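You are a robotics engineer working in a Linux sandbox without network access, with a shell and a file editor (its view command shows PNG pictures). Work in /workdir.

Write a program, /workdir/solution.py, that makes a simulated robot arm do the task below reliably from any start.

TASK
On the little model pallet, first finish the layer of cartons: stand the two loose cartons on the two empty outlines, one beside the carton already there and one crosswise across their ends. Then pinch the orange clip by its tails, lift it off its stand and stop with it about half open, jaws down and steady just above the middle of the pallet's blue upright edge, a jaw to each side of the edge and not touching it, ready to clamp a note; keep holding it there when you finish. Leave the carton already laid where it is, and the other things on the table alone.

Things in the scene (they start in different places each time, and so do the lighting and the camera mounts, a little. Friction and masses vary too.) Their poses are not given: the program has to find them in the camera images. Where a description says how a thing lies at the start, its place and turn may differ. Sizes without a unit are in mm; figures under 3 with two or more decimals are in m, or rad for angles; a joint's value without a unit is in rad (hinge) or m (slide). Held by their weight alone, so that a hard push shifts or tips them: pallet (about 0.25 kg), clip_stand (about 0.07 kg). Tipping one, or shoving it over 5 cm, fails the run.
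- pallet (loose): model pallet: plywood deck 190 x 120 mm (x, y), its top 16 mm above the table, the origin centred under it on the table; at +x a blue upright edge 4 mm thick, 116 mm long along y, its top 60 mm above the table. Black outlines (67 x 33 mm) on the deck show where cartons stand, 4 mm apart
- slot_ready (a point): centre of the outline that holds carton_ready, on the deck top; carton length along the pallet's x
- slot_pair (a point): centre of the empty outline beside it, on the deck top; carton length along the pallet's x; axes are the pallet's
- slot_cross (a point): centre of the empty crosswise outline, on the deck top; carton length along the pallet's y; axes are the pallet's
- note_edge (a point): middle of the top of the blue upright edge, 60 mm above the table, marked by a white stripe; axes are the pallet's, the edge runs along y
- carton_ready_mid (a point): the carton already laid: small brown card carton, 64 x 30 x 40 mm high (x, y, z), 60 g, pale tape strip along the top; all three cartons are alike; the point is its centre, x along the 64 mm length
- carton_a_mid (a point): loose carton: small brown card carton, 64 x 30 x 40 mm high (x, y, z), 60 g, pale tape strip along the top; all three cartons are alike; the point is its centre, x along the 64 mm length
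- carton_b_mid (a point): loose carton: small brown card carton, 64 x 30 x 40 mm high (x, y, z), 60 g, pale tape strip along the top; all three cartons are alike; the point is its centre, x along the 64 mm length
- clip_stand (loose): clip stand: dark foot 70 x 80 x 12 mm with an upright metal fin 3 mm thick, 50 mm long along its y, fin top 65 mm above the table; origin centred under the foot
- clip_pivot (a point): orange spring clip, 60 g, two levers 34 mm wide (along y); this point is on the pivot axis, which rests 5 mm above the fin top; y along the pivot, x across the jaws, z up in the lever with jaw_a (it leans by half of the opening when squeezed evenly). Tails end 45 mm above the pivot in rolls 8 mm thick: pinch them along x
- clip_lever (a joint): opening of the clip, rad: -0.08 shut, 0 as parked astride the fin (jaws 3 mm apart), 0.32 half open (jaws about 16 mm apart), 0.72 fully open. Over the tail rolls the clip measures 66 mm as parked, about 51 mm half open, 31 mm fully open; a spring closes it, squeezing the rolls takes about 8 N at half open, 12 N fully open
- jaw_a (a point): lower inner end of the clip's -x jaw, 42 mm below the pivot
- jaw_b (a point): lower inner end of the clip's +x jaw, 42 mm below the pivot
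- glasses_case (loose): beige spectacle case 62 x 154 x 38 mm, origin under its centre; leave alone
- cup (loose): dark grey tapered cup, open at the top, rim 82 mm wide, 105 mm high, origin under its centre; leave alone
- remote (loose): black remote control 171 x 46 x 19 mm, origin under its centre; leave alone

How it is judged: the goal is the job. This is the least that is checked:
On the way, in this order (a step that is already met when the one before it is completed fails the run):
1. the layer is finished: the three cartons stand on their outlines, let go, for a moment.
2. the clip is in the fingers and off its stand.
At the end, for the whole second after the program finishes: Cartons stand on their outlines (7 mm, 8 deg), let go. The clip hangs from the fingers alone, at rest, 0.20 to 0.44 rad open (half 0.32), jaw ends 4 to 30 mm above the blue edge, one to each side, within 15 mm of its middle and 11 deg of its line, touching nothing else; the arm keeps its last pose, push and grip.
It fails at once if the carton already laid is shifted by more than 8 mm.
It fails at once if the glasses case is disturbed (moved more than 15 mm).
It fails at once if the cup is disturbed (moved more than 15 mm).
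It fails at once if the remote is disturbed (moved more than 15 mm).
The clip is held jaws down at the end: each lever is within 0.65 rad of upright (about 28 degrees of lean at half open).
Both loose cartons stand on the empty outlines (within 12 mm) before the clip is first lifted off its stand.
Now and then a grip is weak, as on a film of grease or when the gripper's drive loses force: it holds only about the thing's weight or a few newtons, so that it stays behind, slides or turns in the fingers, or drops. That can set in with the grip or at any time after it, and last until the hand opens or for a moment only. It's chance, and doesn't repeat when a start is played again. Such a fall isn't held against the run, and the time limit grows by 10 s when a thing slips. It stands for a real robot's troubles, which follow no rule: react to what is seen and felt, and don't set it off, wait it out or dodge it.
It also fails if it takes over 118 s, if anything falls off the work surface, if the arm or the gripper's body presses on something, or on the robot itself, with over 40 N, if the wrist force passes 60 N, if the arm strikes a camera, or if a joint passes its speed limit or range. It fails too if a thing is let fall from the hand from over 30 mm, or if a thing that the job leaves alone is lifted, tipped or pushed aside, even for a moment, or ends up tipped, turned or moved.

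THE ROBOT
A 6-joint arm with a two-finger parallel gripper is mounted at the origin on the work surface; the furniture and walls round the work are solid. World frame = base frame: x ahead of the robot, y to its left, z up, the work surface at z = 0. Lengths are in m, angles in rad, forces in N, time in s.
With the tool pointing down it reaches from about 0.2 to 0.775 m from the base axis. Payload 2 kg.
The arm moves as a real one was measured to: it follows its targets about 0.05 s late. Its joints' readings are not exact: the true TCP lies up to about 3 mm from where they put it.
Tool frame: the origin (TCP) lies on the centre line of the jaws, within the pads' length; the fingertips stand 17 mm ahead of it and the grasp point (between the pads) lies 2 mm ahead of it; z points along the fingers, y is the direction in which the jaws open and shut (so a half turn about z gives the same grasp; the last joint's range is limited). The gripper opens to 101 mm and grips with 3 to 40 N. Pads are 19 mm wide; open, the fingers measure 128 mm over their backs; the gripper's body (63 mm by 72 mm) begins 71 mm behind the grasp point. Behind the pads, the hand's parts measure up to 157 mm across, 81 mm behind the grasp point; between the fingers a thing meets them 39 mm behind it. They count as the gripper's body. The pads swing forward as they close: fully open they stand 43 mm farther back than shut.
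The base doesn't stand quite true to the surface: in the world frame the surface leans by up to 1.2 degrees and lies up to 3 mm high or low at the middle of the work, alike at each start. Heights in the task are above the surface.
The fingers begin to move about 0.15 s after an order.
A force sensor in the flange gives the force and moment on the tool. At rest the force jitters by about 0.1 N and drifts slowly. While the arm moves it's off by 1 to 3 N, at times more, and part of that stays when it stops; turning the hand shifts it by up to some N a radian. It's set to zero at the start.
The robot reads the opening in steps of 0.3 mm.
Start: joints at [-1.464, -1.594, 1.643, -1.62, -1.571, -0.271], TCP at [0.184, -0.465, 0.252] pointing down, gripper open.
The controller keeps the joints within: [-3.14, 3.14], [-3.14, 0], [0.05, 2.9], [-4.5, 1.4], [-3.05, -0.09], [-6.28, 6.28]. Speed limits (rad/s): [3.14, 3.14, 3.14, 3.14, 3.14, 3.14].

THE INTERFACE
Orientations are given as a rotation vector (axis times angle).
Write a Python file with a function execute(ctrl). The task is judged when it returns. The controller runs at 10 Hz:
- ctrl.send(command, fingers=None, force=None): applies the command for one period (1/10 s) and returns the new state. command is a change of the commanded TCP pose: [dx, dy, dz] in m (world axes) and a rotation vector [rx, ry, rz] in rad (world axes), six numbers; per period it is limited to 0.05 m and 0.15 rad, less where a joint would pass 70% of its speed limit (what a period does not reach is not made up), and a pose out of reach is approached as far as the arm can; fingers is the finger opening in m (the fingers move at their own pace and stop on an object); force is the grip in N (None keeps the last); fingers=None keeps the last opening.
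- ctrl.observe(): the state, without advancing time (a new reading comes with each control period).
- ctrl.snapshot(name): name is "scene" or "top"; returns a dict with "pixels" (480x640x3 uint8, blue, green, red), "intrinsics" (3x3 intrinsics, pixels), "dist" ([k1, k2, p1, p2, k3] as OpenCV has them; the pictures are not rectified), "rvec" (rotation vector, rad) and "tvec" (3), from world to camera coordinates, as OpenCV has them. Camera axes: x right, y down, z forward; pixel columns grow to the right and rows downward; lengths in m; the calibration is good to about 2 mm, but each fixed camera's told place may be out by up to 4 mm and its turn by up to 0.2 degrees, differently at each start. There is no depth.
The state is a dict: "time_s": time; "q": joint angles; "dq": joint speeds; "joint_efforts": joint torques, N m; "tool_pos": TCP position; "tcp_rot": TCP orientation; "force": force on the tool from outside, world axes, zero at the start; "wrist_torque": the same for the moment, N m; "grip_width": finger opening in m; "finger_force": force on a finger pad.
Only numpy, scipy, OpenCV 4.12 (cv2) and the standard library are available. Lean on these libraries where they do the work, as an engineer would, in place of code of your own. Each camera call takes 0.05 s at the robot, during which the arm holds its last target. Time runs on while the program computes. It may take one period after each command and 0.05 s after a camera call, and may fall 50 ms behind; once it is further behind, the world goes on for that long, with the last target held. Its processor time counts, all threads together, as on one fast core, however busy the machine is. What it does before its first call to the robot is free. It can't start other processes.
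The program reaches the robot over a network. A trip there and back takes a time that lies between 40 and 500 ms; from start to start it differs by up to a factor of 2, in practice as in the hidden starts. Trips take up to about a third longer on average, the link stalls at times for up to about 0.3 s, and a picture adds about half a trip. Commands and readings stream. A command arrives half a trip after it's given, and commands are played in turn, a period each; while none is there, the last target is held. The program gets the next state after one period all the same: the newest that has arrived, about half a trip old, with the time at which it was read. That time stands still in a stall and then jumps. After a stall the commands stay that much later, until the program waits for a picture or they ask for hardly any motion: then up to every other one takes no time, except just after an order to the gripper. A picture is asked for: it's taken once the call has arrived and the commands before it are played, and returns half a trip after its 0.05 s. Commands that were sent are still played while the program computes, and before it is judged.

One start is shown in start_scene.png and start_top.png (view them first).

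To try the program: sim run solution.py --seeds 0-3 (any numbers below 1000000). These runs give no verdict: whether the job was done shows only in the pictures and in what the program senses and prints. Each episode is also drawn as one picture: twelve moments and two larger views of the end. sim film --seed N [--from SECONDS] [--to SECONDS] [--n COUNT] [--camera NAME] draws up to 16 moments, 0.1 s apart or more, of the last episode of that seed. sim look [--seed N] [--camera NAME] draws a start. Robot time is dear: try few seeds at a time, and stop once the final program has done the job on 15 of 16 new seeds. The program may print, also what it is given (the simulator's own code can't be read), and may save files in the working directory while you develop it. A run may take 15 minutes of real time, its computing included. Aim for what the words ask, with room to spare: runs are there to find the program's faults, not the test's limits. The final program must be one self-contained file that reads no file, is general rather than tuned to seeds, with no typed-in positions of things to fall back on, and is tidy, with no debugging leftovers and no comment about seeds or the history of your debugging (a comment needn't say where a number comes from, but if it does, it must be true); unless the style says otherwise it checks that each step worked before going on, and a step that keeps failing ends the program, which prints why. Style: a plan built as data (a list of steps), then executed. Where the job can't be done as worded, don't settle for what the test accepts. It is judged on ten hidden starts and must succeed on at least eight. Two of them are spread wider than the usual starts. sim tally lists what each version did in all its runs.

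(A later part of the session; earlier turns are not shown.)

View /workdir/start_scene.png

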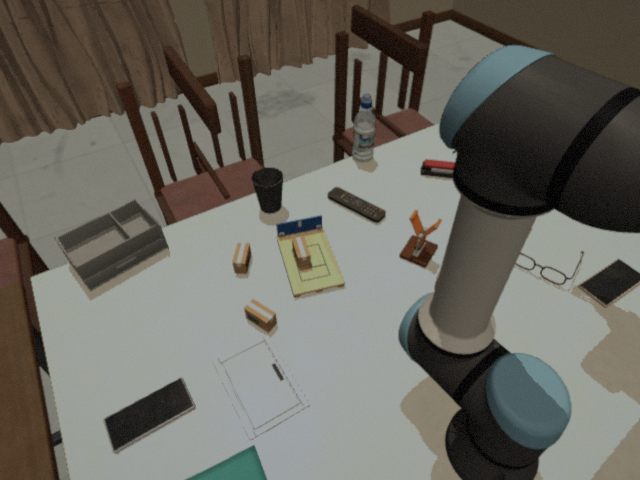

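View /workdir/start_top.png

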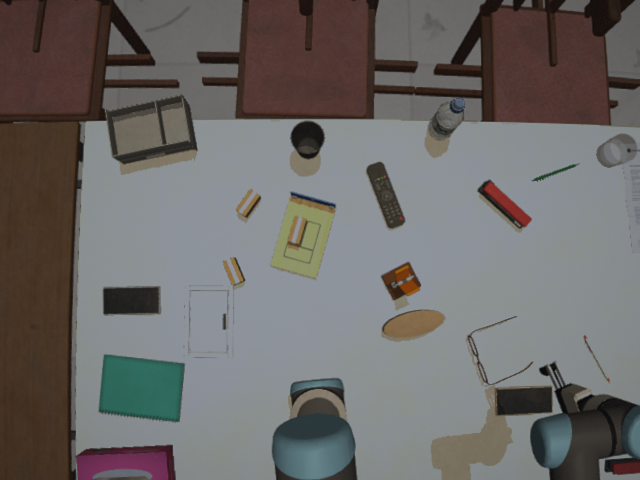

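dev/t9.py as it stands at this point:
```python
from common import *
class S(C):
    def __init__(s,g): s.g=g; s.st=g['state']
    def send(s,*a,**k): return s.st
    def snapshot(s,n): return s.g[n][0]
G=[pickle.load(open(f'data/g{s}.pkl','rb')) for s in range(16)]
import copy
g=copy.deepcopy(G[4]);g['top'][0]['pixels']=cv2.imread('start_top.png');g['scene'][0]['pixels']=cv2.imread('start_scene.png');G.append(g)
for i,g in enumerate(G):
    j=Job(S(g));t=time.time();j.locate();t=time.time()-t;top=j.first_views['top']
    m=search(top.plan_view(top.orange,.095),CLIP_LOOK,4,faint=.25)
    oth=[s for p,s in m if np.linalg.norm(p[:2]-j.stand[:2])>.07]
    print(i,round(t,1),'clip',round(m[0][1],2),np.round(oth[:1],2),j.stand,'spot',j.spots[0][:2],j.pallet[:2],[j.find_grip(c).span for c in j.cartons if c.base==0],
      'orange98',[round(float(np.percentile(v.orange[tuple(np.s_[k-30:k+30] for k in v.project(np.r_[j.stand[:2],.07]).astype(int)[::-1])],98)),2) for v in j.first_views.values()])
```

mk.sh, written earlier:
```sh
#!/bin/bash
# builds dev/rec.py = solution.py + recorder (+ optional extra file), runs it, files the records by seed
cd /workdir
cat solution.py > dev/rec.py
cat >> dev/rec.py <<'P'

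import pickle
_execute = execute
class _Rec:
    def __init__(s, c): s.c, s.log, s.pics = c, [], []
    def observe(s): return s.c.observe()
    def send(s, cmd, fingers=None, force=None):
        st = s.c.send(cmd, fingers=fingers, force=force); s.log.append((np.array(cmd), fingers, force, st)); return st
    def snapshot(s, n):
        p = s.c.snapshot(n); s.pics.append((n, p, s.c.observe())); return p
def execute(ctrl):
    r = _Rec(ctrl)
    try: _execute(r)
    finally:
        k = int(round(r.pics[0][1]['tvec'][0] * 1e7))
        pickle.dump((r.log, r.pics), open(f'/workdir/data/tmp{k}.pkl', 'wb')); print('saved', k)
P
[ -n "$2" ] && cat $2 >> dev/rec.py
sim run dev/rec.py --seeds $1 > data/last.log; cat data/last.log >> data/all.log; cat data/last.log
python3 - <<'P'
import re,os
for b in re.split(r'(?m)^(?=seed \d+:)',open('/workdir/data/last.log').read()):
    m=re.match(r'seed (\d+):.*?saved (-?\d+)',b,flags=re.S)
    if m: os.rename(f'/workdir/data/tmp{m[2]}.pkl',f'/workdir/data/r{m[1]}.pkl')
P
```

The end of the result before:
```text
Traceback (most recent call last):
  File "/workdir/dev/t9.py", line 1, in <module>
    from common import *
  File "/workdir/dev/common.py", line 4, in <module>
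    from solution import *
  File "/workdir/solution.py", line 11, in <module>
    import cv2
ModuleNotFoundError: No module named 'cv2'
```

```bash
cd /workdir && cat dev/mk.sh; head -12 dev/common.py; which -a python python3; echo $PYTHONPATH; (cd /workdir && python dev/t9.py 2>&1 | tail -20)
```

```bash
cd /workdir && sim run solution.py --seeds 105
```

```text
#!/bin/bash
# builds dev/rec.py = solution.py + recorder (+ optional extra file), runs it, files the records by seed
cd /workdir
cat solution.py > dev/rec.py
cat >> dev/rec.py <<'P'

import pickle
_execute = execute
class _Rec:
    def __init__(s, c): s.c, s.log, s.pics = c, [], []
    def observe(s): return s.c.observe()
    def send(s, cmd, fingers=None, force=None):
        st = s.c.send(cmd, fingers=fingers, force=force); s.log.append((np.array(cmd), fingers, force, st)); return st
    def snapshot(s, n):
        p = s.c.snapshot(n); s.pics.append((n, p, s.c.observe())); return p
def execute(ctrl):
    r = _Rec(ctrl)
    try: _execute(r)
    finally:
        k = int(round(r.pics[0][1]['tvec'][0] * 1e7))
        pickle.dump((r.log, r.pics), open(f'/workdir/data/tmp{k}.pkl', 'wb')); print('saved', k)
P
[ -n "$2" ] && cat $2 >> dev/rec.py
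sim run dev/rec.py --seeds $1 > data/last.log; cat data/last.log >> data/all.log; cat data/last.log
python3 - <<'P'
import re,os
for b in re.split(r'(?m)^(?=seed \d+:)',open('/workdir/data/last.log').read()):
    m=re.match(r'seed (\d+):.*?saved (-?\d+)',b,flags=re.S)
    if m: os.rename(f'/workdir/data/tmp{m[2]}.pkl',f'/workdir/data/r{m[1]}.pkl')
P
import os;os.environ['OPENBLAS_NUM_THREADS']='1'
import pickle,time,sys
sys.path.insert(0,'.');sys.path.insert(0,'dev')
from solution import *
import solution
from vis import show
np.set_printoptions(precision=2,suppress=True,linewidth=200)
class C:
    def __init__(s,st): s.st=st
    def observe(s): return s.st
def hand(s): return frame(*Arm(C(s)).target),s['grip_width']
def load(seed): return pickle.load(open(f'data/r{seed}.pkl','rb'))
/bin/python
/bin/python3
0 2.4 clip 0.66 [] [ 0.56 -0.3   0.  ] spot [0.5  0.08] [0.58 0.12] [np.float64(0.064), np.float64(0.064)] orange98 [0.97, 0.64]
1 2.6 clip 0.67 [] [ 0.6  -0.27  0.17] spot [ 0.48 -0.03] [ 0.61 -0.02] [np.float64(0.064), np.float64(0.064)] orange98 [0.97, 0.73]
2 2.3 clip 0.73 [] [ 0.52 -0.29  0.35] spot [0.48 0.04] [0.58 0.04] [np.float64(0.064), np.float64(0.064)] orange98 [1.06, 0.73]
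3 2.2 clip 0.61 [] [ 0.52 -0.27  2.44] spot [ 0.48 -0.03] [ 0.56 -0.06] [np.float64(0.064), np.float64(0.064)] orange98 [1.0, 0.78]
4 2.3 clip 0.72 [0.34] [ 0.51 -0.32  0.  ] spot [0.56 0.05] [0.53 0.07] [np.float64(0.064), np.float64(0.064)] orange98 [1.12, 0.7]
5 2.6 clip 0.63 [] [ 0.49 -0.36  2.44] spot [0.52 0.01] [0.62 0.01] [np.float64(0.064), np.float64(0.064)] orange98 [1.16, 0.79]
6 2.5 clip 0.67 [] [ 0.55 -0.18  0.7 ] spot [ 0.52 -0.03] [ 0.61 -0.02] [np.float64(0.064), np.float64(0.064)] orange98 [0.7, 0.59]
7 1.9 clip 0.67 [] [ 0.56 -0.17  2.97] spot [0.58 0.04] [0.57 0.08] [np.float64(0.064), np.float64(0.064)] orange98 [1.08, 0.61]
8 1.6 clip 0.69 [] [ 0.46 -0.36  2.97] spot [0.52 0.05] [0.62 0.07] [np.float64(0.064), np.float64(0.064)] orange98 [1.23, 0.11]
9 1.8 clip 0.62 [0.31] [ 0.55 -0.17  2.62] spot [0.52 0.01] [ 0.63 -0.  ] [np.float64(0.064), np.float64(0.064)] orange98 [1.06, 0.79]
10 2.0 clip 0.65 [] [ 0.49 -0.34  2.97] spot [ 0.48 -0.03] [ 0.57 -0.06] [np.float64(0.064), np.float64(0.064)] orange98 [0.92, 0.65]
11 2.2 clip 0.69 [] [ 0.55 -0.3   0.17] spot [0.52 0.03] [ 0.47 -0.11] [np.float64(0.064), np.float64(0.064)] orange98 [1.05, 0.73]
12 1.8 clip 0.64 [0.31] [ 0.63 -0.18  0.  ] spot [0.54 0.03] [ 0.47 -0.02] [np.float64(0.064), np.float64(0.064)] orange98 [1.05, 0.78]
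13 1.9 clip 0.63 [] [ 0.55 -0.17  0.35] spot [0.54 0.03] [ 0.48 -0.02] [np.float64(0.064), np.float64(0.064)] orange98 [0.68, 0.76]
14 2.3 clip 0.72 [] [ 0.61 -0.17  0.7 ] spot [0.44 0.06] [0.51 0.06] [np.float64(0.064), np.float64(0.064)] orange98 [0.95, 0.48]
15 2.6 clip 0.52 [0.3] [ 0.56 -0.15  0.  ] spot [0.52 0.03] [0.61 0.03] [np.float64(0.064), np.float64(0.064)] orange98 [0.64, 0.84]
16 2.5 clip 0.71 [0.3] [ 0.45 -0.18  0.52] spot [0.56 0.06] [0.56 0.06] [np.float64(0.064), np.float64(0.064)] orange98 [1.18, 0.85]
```

```text
seed 105: ran (50.19 s, 3.04 s of it while the program computed)
  peaks (forces smoothed over 0.04 s; joint_speed as a share of its limit): {'wrist_N': 5.08, 'joint_speed': 0.44}
  printed:
      6.0 s  top camera corrected by [5.5 5.7] mm
     20.4 s  top camera corrected by [-0.9 -0. ] mm
     20.4 s  off the outlines (mm, mm, deg): ready [-0.8  0.  -1.1], pair [-0.9 -1.4  0. ]
     34.5 s  top camera corrected by [ 0.  -0.2] mm
     34.5 s  off the outlines (mm, mm, deg): ready [ 0.3  0.3 -0.9], pair [-1.  -1.2 -0.3], cross [ 0.   0.8 -0.3]
     48.5 s  the jaws are seen [ 0.7 -3.   0.6] mm off their goal, 0.31 rad open
     48.5 s  the job is done
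seed 105 drawn, picture: /workdir/pics/film_55_105.png
1 run
```

```bash
cd /workdir && md5sum solution.py && sim run solution.py --seeds 200-203 | tee data/final.log | grep -v -E "printed|corrected"
```

View /workdir/pics/film_55_105.png

```text
9ba786846cb0ff553dcf76a7dc59700f  solution.py
seed 200: ran (57.34 s, 4.84 s of it while the program computed)
  peaks (forces smoothed over 0.04 s; joint_speed as a share of its limit): {'wrist_N': 4.44, 'joint_speed': 0.42}
     23.9 s  off the outlines (mm, mm, deg): ready [ 0.8 -0.7  0.6], pair [-0.9 -2.  -0.3]
     40.1 s  off the outlines (mm, mm, deg): ready [ 0.9 -0.5  0.4], pair [-0.6 -1.8 -0.3], cross [ 0.1 -0.5  0.1]
     55.5 s  the jaws are seen [-0.1 -0.9  0.4] mm off their goal, 0.31 rad open
     55.5 s  the job is done
seed 201: ran (51.67 s, 4.2 s of it while the program computed)
  peaks (forces smoothed over 0.04 s; joint_speed as a share of its limit): {'wrist_N': 4.35, 'joint_speed': 0.39}
     20.8 s  off the outlines (mm, mm, deg): ready [0.5 0.2 0.1], pair [-0.8  0.2  0.3]
     35.3 s  off the outlines (mm, mm, deg): ready [0.7 0.3 0.1], pair [-1.1  0.4  0.3], cross [0.6 1.4 0.3]
     50.0 s  the jaws are seen [ 0.2 -2.7 -0.8] mm off their goal, 0.31 rad open
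     50.0 s  the job is done
seed 202: ran (50.78 s, 4.88 s of it while the program computed)
  peaks (forces smoothed over 0.04 s; joint_speed as a share of its limit): {'wrist_N': 3.78, 'joint_speed': 0.36}
     20.5 s  off the outlines (mm, mm, deg): ready [ 0.  -0.   0.3], pair [-0.5 -1.7  0.2]
     35.2 s  off the outlines (mm, mm, deg): ready [ 0.3 -0.2  0.4], pair [ 0.  -1.8  0.2], cross [ 0.4 -0.6  0.1]
     49.2 s  the jaws are placed as seen beforehand, 0.31 rad open
     49.2 s  the job is done
seed 203: ran (52.78 s, 4.67 s of it while the program computed)
  peaks (forces smoothed over 0.04 s; joint_speed as a share of its limit): {'wrist_N': 5.38, 'joint_speed': 0.47}
     22.2 s  off the outlines (mm, mm, deg): ready [-1.   0.5  0. ], pair [-1.7 -1.1  0. ]
     37.2 s  off the outlines (mm, mm, deg): ready [-1.   0.5  0.1], pair [-1.6 -1.2  0.1], cross [ 0.4  1.4 -0.6]
     51.1 s  the jaws are seen [ 0.7 -2.2 -0.3] mm off their goal, 0.31 rad open
     51.1 s  the job is done
seed 200 drawn, picture: /workdir/pics/film_59_200.png
seed 201 drawn, picture: /workdir/pics/film_59_201.png
seed 202 drawn, picture: /workdir/pics/film_59_202.png
seed 203 drawn, picture: /workdir/pics/film_59_203.png
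4 run
```

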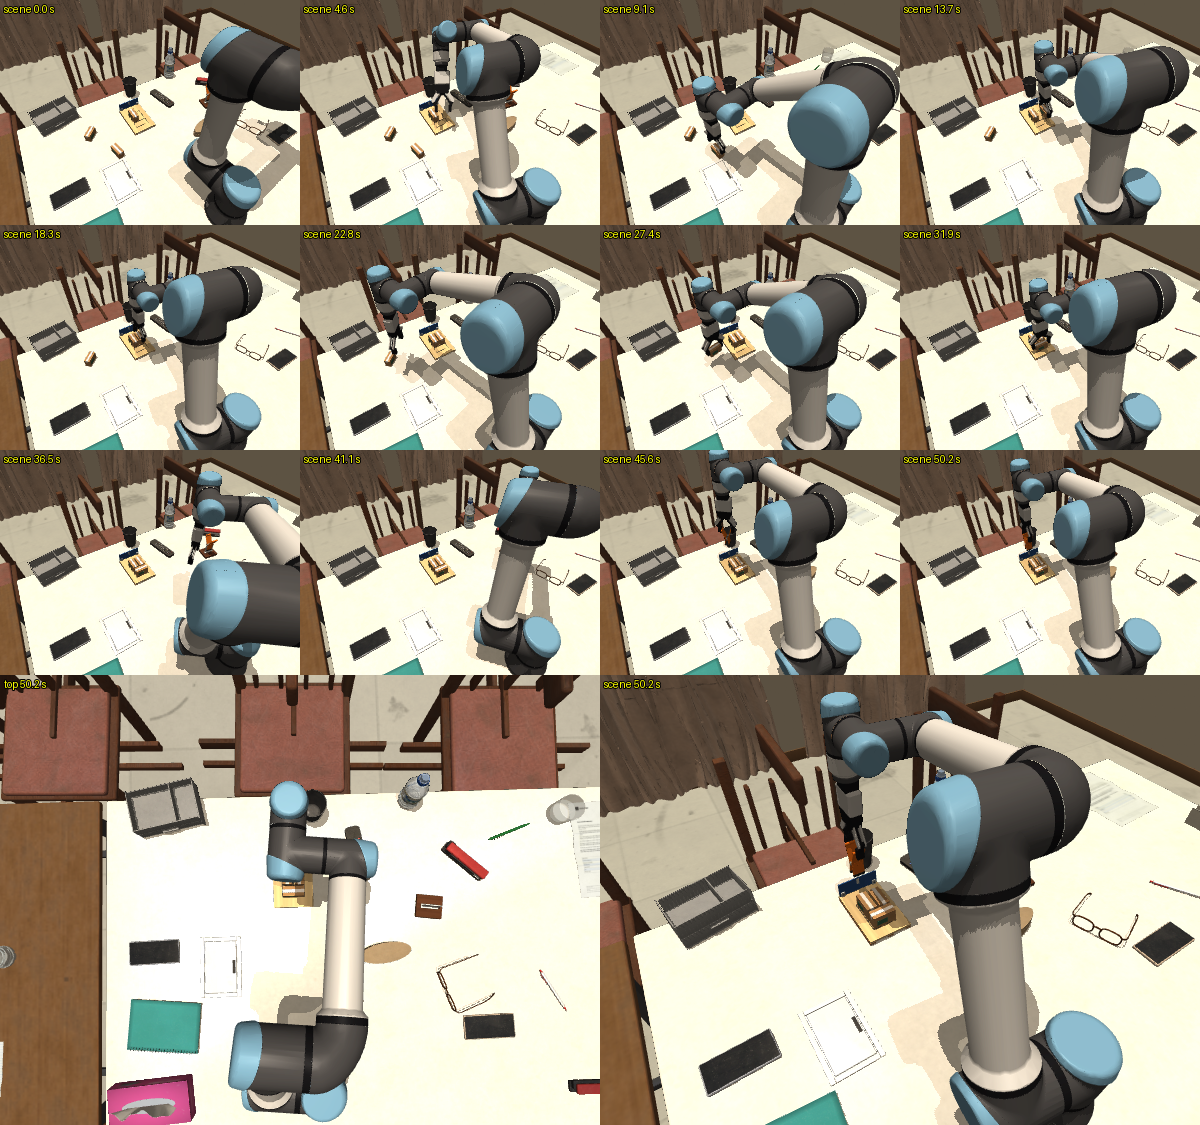

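```bash
cd /workdir && sim run solution.py --seeds 204-207 | tee -a data/final.log | grep -v -E "printed|corrected|drawn"
```

View /workdir/pics/film_59_202.png

```text
seed 204: ran (53.01 s, 5.09 s of it while the program computed)
  peaks (forces smoothed over 0.04 s; joint_speed as a share of its limit): {'wrist_N': 4.13, 'joint_speed': 0.53}
     22.1 s  off the outlines (mm, mm, deg): ready [-0.6  1.3 -0.6], pair [-1.1  0.8 -0.8]
     36.9 s  off the outlines (mm, mm, deg): ready [-1.6  1.3 -0.1], pair [-1.1  0.7 -0.7], cross [ 0.3  0.9 -0.2]
     51.3 s  the jaws are seen [ 0.  -0.6 -0.6] mm off their goal, 0.31 rad open
     51.3 s  the job is done
seed 205: ran (50.65 s, 5.12 s of it while the program computed)
  peaks (forces smoothed over 0.04 s; joint_speed as a share of its limit): {'wrist_N': 4.69, 'joint_speed': 0.35}
     20.7 s  off the outlines (mm, mm, deg): ready [ 0.7 -1.1  0.4], pair [-1.3 -1.1  0.8]
     34.3 s  off the outlines (mm, mm, deg): ready [-1.  -0.2  0.3], pair [-3.4 -0.2  0.9], cross [0.4 1.2 0. ]
     49.1 s  the jaws are seen [ 0.3 -1.6 -1.2] mm off their goal, 0.31 rad open
     49.1 s  the job is done
seed 206: ran (57.35 s, 5.49 s of it while the program computed)
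  peaks (forces smoothed over 0.04 s; joint_speed as a share of its limit): {'wrist_N': 5.78, 'joint_speed': 0.42}
      6.5 s  'calibrate' failed: the fingers are not seen clearly
      8.6 s  'calibrate' failed: the fingers are not seen clearly
     26.5 s  off the outlines (mm, mm, deg): ready [ 0.8 -0.7  0.8], pair [-0.5  0.5 -0.2]
     40.6 s  off the outlines (mm, mm, deg): ready [ 1.8 -0.9  0.9], pair [ 0.   0.3 -0.2], cross [-0.1 -0.8  0.6]
     55.7 s  the jaws are seen [-0.3  1.   0.6] mm off their goal, 0.31 rad open
     55.7 s  the job is done
seed 207: ran (51.81 s, 4.83 s of it while the program computed)
  peaks (forces smoothed over 0.04 s; joint_speed as a share of its limit): {'wrist_N': 5.37, 'joint_speed': 0.52}
      5.2 s  'calibrate' failed: the fingers are not seen clearly
     21.6 s  off the outlines (mm, mm, deg): ready [ 1.1 -0.5 -0.9], pair [-0.2 -1.7  0.4]
     36.1 s  off the outlines (mm, mm, deg): ready [ 1.3 -0.5 -0.9], pair [-0.2 -1.9  0.2], cross [ 0.2 -0.5  0.2]
     50.2 s  the jaws are seen [ 1.1 -3.9 -1.5] mm off their goal, 0.31 rad open
     50.2 s  the job is done
4 run
```

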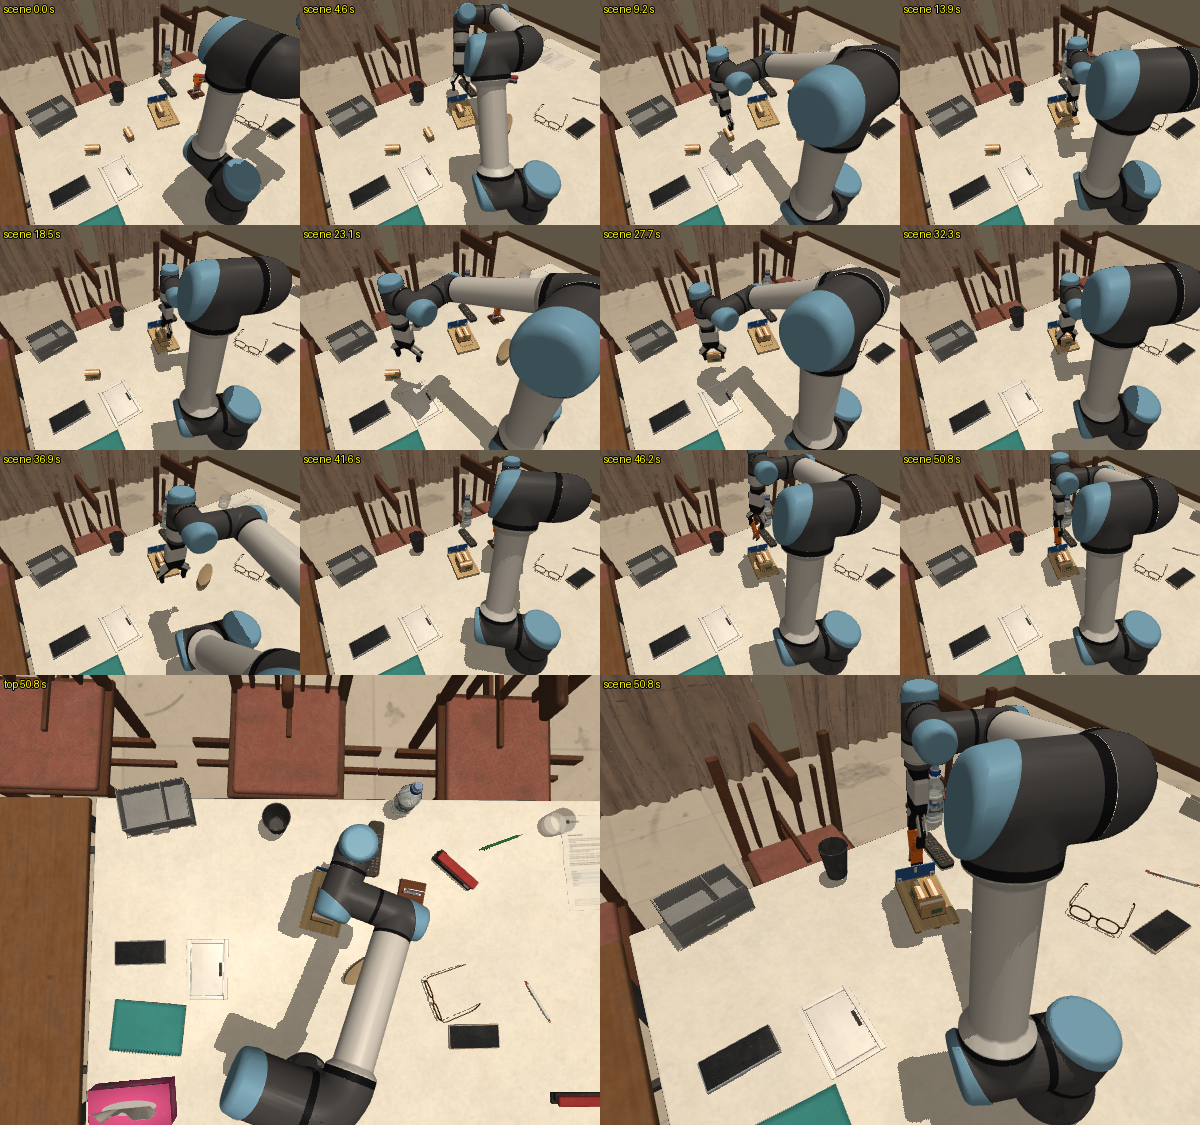

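```bash
cd /workdir && sim run solution.py --seeds 208-211 | tee -a data/final.log | grep -v -E "printed|corrected|drawn"
```

```text
seed 208: ran (60.96 s, 5.61 s of it while the program computed)
  peaks (forces smoothed over 0.04 s; joint_speed as a share of its limit): {'wrist_N': 4.67, 'joint_speed': 0.35}
     11.5 s  'pick pair' failed: the grip on the carton is weak
     29.8 s  off the outlines (mm, mm, deg): ready [0.2 0.1 0.5], pair [-1.6 -0.2  0.1]
     45.3 s  off the outlines (mm, mm, deg): ready [0.5 0.3 0.4], pair [-1.2 -0.  -0.1], cross [ 0.7  0.9 -0.3]
     59.3 s  the jaws are seen [ 0.8 -3.1 -1.1] mm off their goal, 0.31 rad open
     59.3 s  the job is done
seed 209: ran (54.52 s, 5.37 s of it while the program computed)
  peaks (forces smoothed over 0.04 s; joint_speed as a share of its limit): {'wrist_N': 4.19, 'joint_speed': 0.42}
      6.2 s  'calibrate' failed: the fingers are not seen clearly
     23.5 s  off the outlines (mm, mm, deg): ready [ 0.5 -0.1  0.3], pair [-1.6 -1.1 -0.6]
     39.0 s  off the outlines (mm, mm, deg): ready [ 0.9 -0.1  0.4], pair [-1.4 -1.1 -0.5], cross [-0.5  1.3 -0.5]
     52.8 s  the jaws are seen [ 1.6 -5.3  0.4] mm off their goal, 0.31 rad open
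     52.8 s  the job is done
seed 210: ran (53.05 s, 5.53 s of it while the program computed)
  peaks (forces smoothed over 0.04 s; joint_speed as a share of its limit): {'wrist_N': 4.95, 'joint_speed': 0.48}
     21.9 s  off the outlines (mm, mm, deg): ready [-1.   0.2  0. ], pair [-1.1  0.6  0. ]
     37.5 s  off the outlines (mm, mm, deg): ready [-0.7  0.2  0. ], pair [-0.4  0.6  0.2], cross [ 0.8 -0.5 -0.5]
     51.4 s  the jaws are seen [ 0.5 -1.9 -0.8] mm off their goal, 0.31 rad open
     51.4 s  the job is done
seed 211: ran (60.32 s, 5.87 s of it while the program computed)
  peaks (forces smoothed over 0.04 s; joint_speed as a share of its limit): {'wrist_N': 21.68, 'joint_speed': 0.37}
     20.6 s  off the outlines (mm, mm, deg): ready [ 0.9 -1.  -1.2], pair [-0.1 -1.1 -0.3]
     26.1 s  'pick cross' failed: the grip on the carton is weak
     45.2 s  off the outlines (mm, mm, deg): ready [ 1.  -1.4 -1.3], pair [-0.4 -1.5 -0.4], cross [0.7 0.3 0.2]
     58.7 s  the jaws are seen [ 0.7 -3.3 -1.8] mm off their goal, 0.31 rad open
     58.7 s  the job is done
4 run
```

```bash
cd /workdir && cat > dev/calonly.py <<'P'
del PLAN[2:]
P
dev/mk.sh 206,207,209 dev/calonly.py 2>&1 | grep -v -E "printed|drawn|peaks"; cat dev/vis.py; grep -c "'calibrate' failed" data/all.log; grep -c "^seed.*ran" data/all.log
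```

```text
seed 206: ran (12.65 s, 1.15 s of it while the program computed)
      5.9 s  'calibrate' failed: the fingers are not seen clearly
      8.1 s  'calibrate' failed: the fingers are not seen clearly
     10.8 s  top camera corrected by [ 0.8 -3.6] mm
     10.8 s  the job is done
    saved 120319
seed 207: ran (10.22 s, 2.15 s of it while the program computed)
      5.9 s  'calibrate' failed: the fingers are not seen clearly
      8.4 s  top camera corrected by [-0.9 -3.5] mm
      8.4 s  the job is done
    saved 438576
seed 209: ran (10.47 s, 1.27 s of it while the program computed)
      5.7 s  'calibrate' failed: the fingers are not seen clearly
      8.6 s  top camera corrected by [-0.9 -4.4] mm
      8.6 s  the job is done
    saved 457510
3 run
import cv2, numpy as np
from scipy.optimize import least_squares
from scipy.spatial.transform import Rotation
from scipy.special import expit
cv2.setNumThreads(1)

def pose(x=0.0,y=0.0,z=0.0,yaw=0.0,pitch=0.0,roll=0.0):
    T=np.eye(4); T[:3,:3]=Rotation.from_euler('ZYX',[yaw,pitch,roll]).as_matrix(); T[:3,3]=x,y,z
    return T
def apply(T,p): return np.asarray(p)@T[:3,:3].T+T[:3,3]
SURFACE=np.eye(4)

class View:
    def __init__(s,shot):
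        s.K,s.dist=shot['intrinsics'],shot['dist']
        T=np.eye(4);T[:3,:3]=cv2.Rodrigues(shot['rvec'])[0];T[:3,3]=shot['tvec']
        s.T=T@SURFACE
        s.eye=np.linalg.inv(s.T)[:3,3]
        px=shot['pixels'].astype(np.float32)
        s.image=px/np.median(px[140:400,120:440].reshape(-1,3),axis=0)
        s.warmth=(s.image[...,2]-s.image[...,0])/(s.image.mean(axis=2)+0.1)
    def project(s,p):
        p=np.asarray(p,float)
        uv=cv2.projectPoints(apply(s.T,p.reshape(-1,3)),np.zeros(3),np.zeros(3),s.K,s.dist)[0]
        return uv.reshape(p.shape[:-1]+(2,))
    def plan_view(s,channel,z):
        g=np.stack(np.meshgrid(GX,GY,[z],indexing='ij'),-1)[:,:,0]
        c=g[::10,::10]
        uv=s.project(c).astype(np.float32)
        ii,jj=np.meshgrid(np.arange(len(GX),dtype=np.float32)/10,np.arange(len(GY),dtype=np.float32)/10,indexing='ij')
        uv=cv2.remap(uv,jj,ii,cv2.INTER_LINEAR)
        return cv2.remap(channel,uv,None,cv2.INTER_LINEAR)
CELL=0.0025
GX=0.15+CELL*np.arange(261);GY=-0.5+CELL*np.arange(421)

def search(plan,patches,turn,step,count=1,apart=0.03):
    """patches: (x0,x1,y0,y1,value)"""
    reach=max(np.hypot(max(abs(p[0]),abs(p[1])),max(abs(p[2]),abs(p[3]))) for p in patches)
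    n=int(np.ceil(reach/CELL))
    a=(np.arange(3*(2*n+1))-(3*n+1))*CELL/3
    X,Y=np.meshgrid(a,a,indexing='ij')
    best=np.full(plan.shape,-9.,np.float32);yaws=np.zeros(plan.shape)
    sq=plan*plan
    for yaw in np.arange(0,turn,step):
        u,v=X*np.cos(yaw)+Y*np.sin(yaw),Y*np.cos(yaw)-X*np.sin(yaw)
        t=np.zeros(X.shape+(2,),np.float32)
        for x0,x1,y0,y1,val in patches: t[(u>x0)&(u<x1)&(v>y0)&(v<y1)]=val,1
        t,m=cv2.split(cv2.resize(t,(2*n+1,2*n+1),interpolation=cv2.INTER_AREA))
        t=t-m*t.sum()/m.sum(); m=m/m.sum()
        t=t/np.sqrt((t*t).sum()*(m>0).sum())
        mean=cv2.filter2D(plan,-1,m); var=cv2.filter2D(sq,-1,m)-mean**2
        sc=cv2.filter2D(plan,-1,t)/np.sqrt(np.maximum(var,0)+0.05**2)
        better=sc>best; best[better]=sc[better]; yaws[better]=yaw
    out=[]
    for _ in range(count):
        i,j=np.unravel_index(best.argmax(),best.shape)
        out.append((np.array([GX[i],GY[j],yaws[i,j]]),float(best[i,j])))
        cv2.circle(best,(int(j),int(i)),int(apart/CELL),-9,-1)
    return out

FACES=np.array([[4,6,7,5],[0,1,3,2],[2,3,7,6],[0,4,5,1],[1,5,7,3],[0,2,6,4]])
CORNERS=np.array([[x,y,z] for x in(-.5,.5) for y in(-.5,.5) for z in(-.5,.5)])
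def box(T,size,centre=(0,0,0)):
    return apply(T,CORNERS*size+centre)[FACES]
def decal(T,size,centre):
    return box(T,(*size,0),centre)[4:5]

def carton_model(T,tape=0.011):
    b=box(T,(.064,.030,.040))
    t=box(T,(.064,tape,.008),(0,0,.016))[[0,1,4]]
    return [b,t]
def pallet_model(T,x0=0.007,xe=0.093,side=1,pitch=.034,ready=True):
    parts=[box(T,(.19,.12,.016),(0,0,.008))]
    w=.0012
    xf=x0+.0335;xm=x0-.034;xb=xm-.0335
    lines=[decal(T,(w,.067),(x,0,.016)) for x in (xf,xm,xb)]+[decal(T,(xf-xb,w),((xf+xb)/2,y,.016)) for y in(-.0335,.0335)]
    parts.append(np.concatenate(lines))
    parts.append(box(T,(.004,.116,.044),(xe,0,.038)))
    if ready: parts+=carton_model(T@pose(x0,side*pitch/2,.036))
    return parts

def lever(T,s,a,k):
    L=T@pose(pitch=-s*a/2)
    jaw=box(L,(.003,.034,.042),(s*.003,0,-.021))
    top=np.array([s*k[0],0,k[1]]);root=np.array([s*k[2],0,0])
    d=top-root
    tail=box(L@pose(*(top+root)/2,pitch=np.arctan2(d[0],d[2])),(.003,.034,np.linalg.norm(d)))
    roll=box(L@pose(*top,pitch=0),(.007,.034,.007))
    return [jaw,tail,roll]
def clip_model(T,eye,a=0.0,k=(.029,.045,.003)):
    near=1 if (eye-T[:3,3])@T[:3,0]>0 else -1
    far,nr=lever(T,-near,a,k),lever(T,near,a,k)
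    return far+[nr[0],box(T,(.008,.034,.008))]+nr[1:]
def stand_model(T):
    return [box(T,(.07,.08,.012),(0,0,.006)),box(T,(.012,.052,.004),(0,0,.014)),box(T,(.003,.05,.053),(0,0,.0385))]

SOFT=0.38
def visible(view,parts):
    out=[]
    for f in parts:
        n=np.cross(f[:,1]-f[:,0],f[:,2]-f[:,1])
        out.append(np.einsum('ij,ij->i',n,view.eye-f[:,0])>0)
    return out
def coverage(view,parts,px,vis):
    faces=np.concatenate([f[v] for f,v in zip(parts,vis)])
    uv=view.project(faces)
    e=np.roll(uv,-1,1)-uv
    n=np.stack([e[...,1],-e[...,0]],-1)/(np.linalg.norm(e,axis=-1,keepdims=True)+1e-9)
    off=np.einsum('fek,fek->fe',n,uv)
    d=(n.reshape(-1,2).astype(np.float32)@px.T-off.reshape(-1,1).astype(np.float32)).reshape(len(uv),4,-1)
    s=0.5+0.5*np.tanh(d/(2*SOFT))
    c=np.maximum(s[:,0]+s[:,2]-1,0)*np.maximum(s[:,1]+s[:,3]-1,0)
    free=np.ones(len(px),np.float32);hi=len(c)
    for v in vis[::-1]:
        lo=hi-v.sum()
        tot=c[lo:hi].sum(0)
        c[lo:hi]*=free/np.maximum(tot,1)
        free=free*(1-np.minimum(tot,1));hi=lo
    return c,free

def fit(view,model,p0,scale,rounds=3,hide=None,debug=None):
    p=np.array(p0,float);scale=np.array(scale,float)
    for r in range(rounds):
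        parts=model(p);vis=visible(view,parts)
        sil=np.zeros(view.image.shape[:2],np.uint8)
        for q in view.project(np.concatenate(parts)): cv2.fillConvexPoly(sil,np.round(q*16).astype(np.int32),1,shift=4)
        x,y,w,h=cv2.boundingRect(sil);x0,y0=max(x-10,0),max(y-10,0)
        sl=np.s_[y0:y+h+10,x0:x+w+10]
        dist=cv2.distanceTransform(1-sil[sl],cv2.DIST_L2,3);img=view.image[sl]
        outside=(dist>1.2).astype(np.float32)
        bg=(cv2.GaussianBlur(img*outside[...,None],(0,0),1.0,sigmaY=1.0)+1e-4)/(cv2.GaussianBlur(outside,(0,0),1.0)[...,None]+1e-4)
        use=dist<2.5
        ii,jj=np.nonzero(use);px=np.stack([jj+x0,ii+y0],1).astype(np.float32)
        I,B=img[use],bg[use]
        W=np.ones(len(px),np.float32)
        def res(dp):
            c,free=coverage(view,model(p+dp*scale),px,vis)
            t=I-free[:,None]*B
            cw=c*W
            col=np.linalg.solve(cw@c.T+0.05*np.eye(len(c)),cw@t+0.05*0.5)
            return t-c.T@col
        for _ in range(2):
            W=1/(1+(res(0*p)**2).sum(1)/0.2**2).astype(np.float32)
        sw=np.sqrt(W)[:,None]
        sol=least_squares(lambda d:np.r_[(res(d-1)*sw).ravel(),0.05*(d-1)],np.ones(len(p)),diff_step=0.05,max_nfev=5,xtol=1e-2,ftol=1e-3)
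        rr=res(sol.x-1)
        p=p+(sol.x-1)*scale
    if debug is not None:
        syn=img.copy();syn[use]=I-rr
        debug.append((img,syn))
    return p,float(np.sqrt((rr**2).mean()))

CARTON_T=[(-.038,.038,-.021,.021,0),(-.032,.032,-.015,.015,1),(-.032,.032,-.0055,.0055,0)]
PALLET_T=[(-.105,.11,-.07,.07,0),(-.095,.095,-.06,.06,1),(.092,.102,-.058,.058,-1)]
CLIP_T=[(-.042,.042,-.026,.026,0.2),(-.033,.033,-.017,.017,1),(-.004,.004,-.017,.017,0)]
def show(dbg,name,f=5,per=6,S=250):
    t=[np.vstack([cv2.resize(np.clip(i*200,0,255).astype(np.uint8),(S,S),interpolation=cv2.INTER_CUBIC) for i in d]) for d in dbg]
    while len(t)%per: t.append(t[0]*0)
    cv2.imwrite(name,np.vstack([np.hstack(t[i:i+per]) for i in range(0,len(t),per)]))
4
28
```

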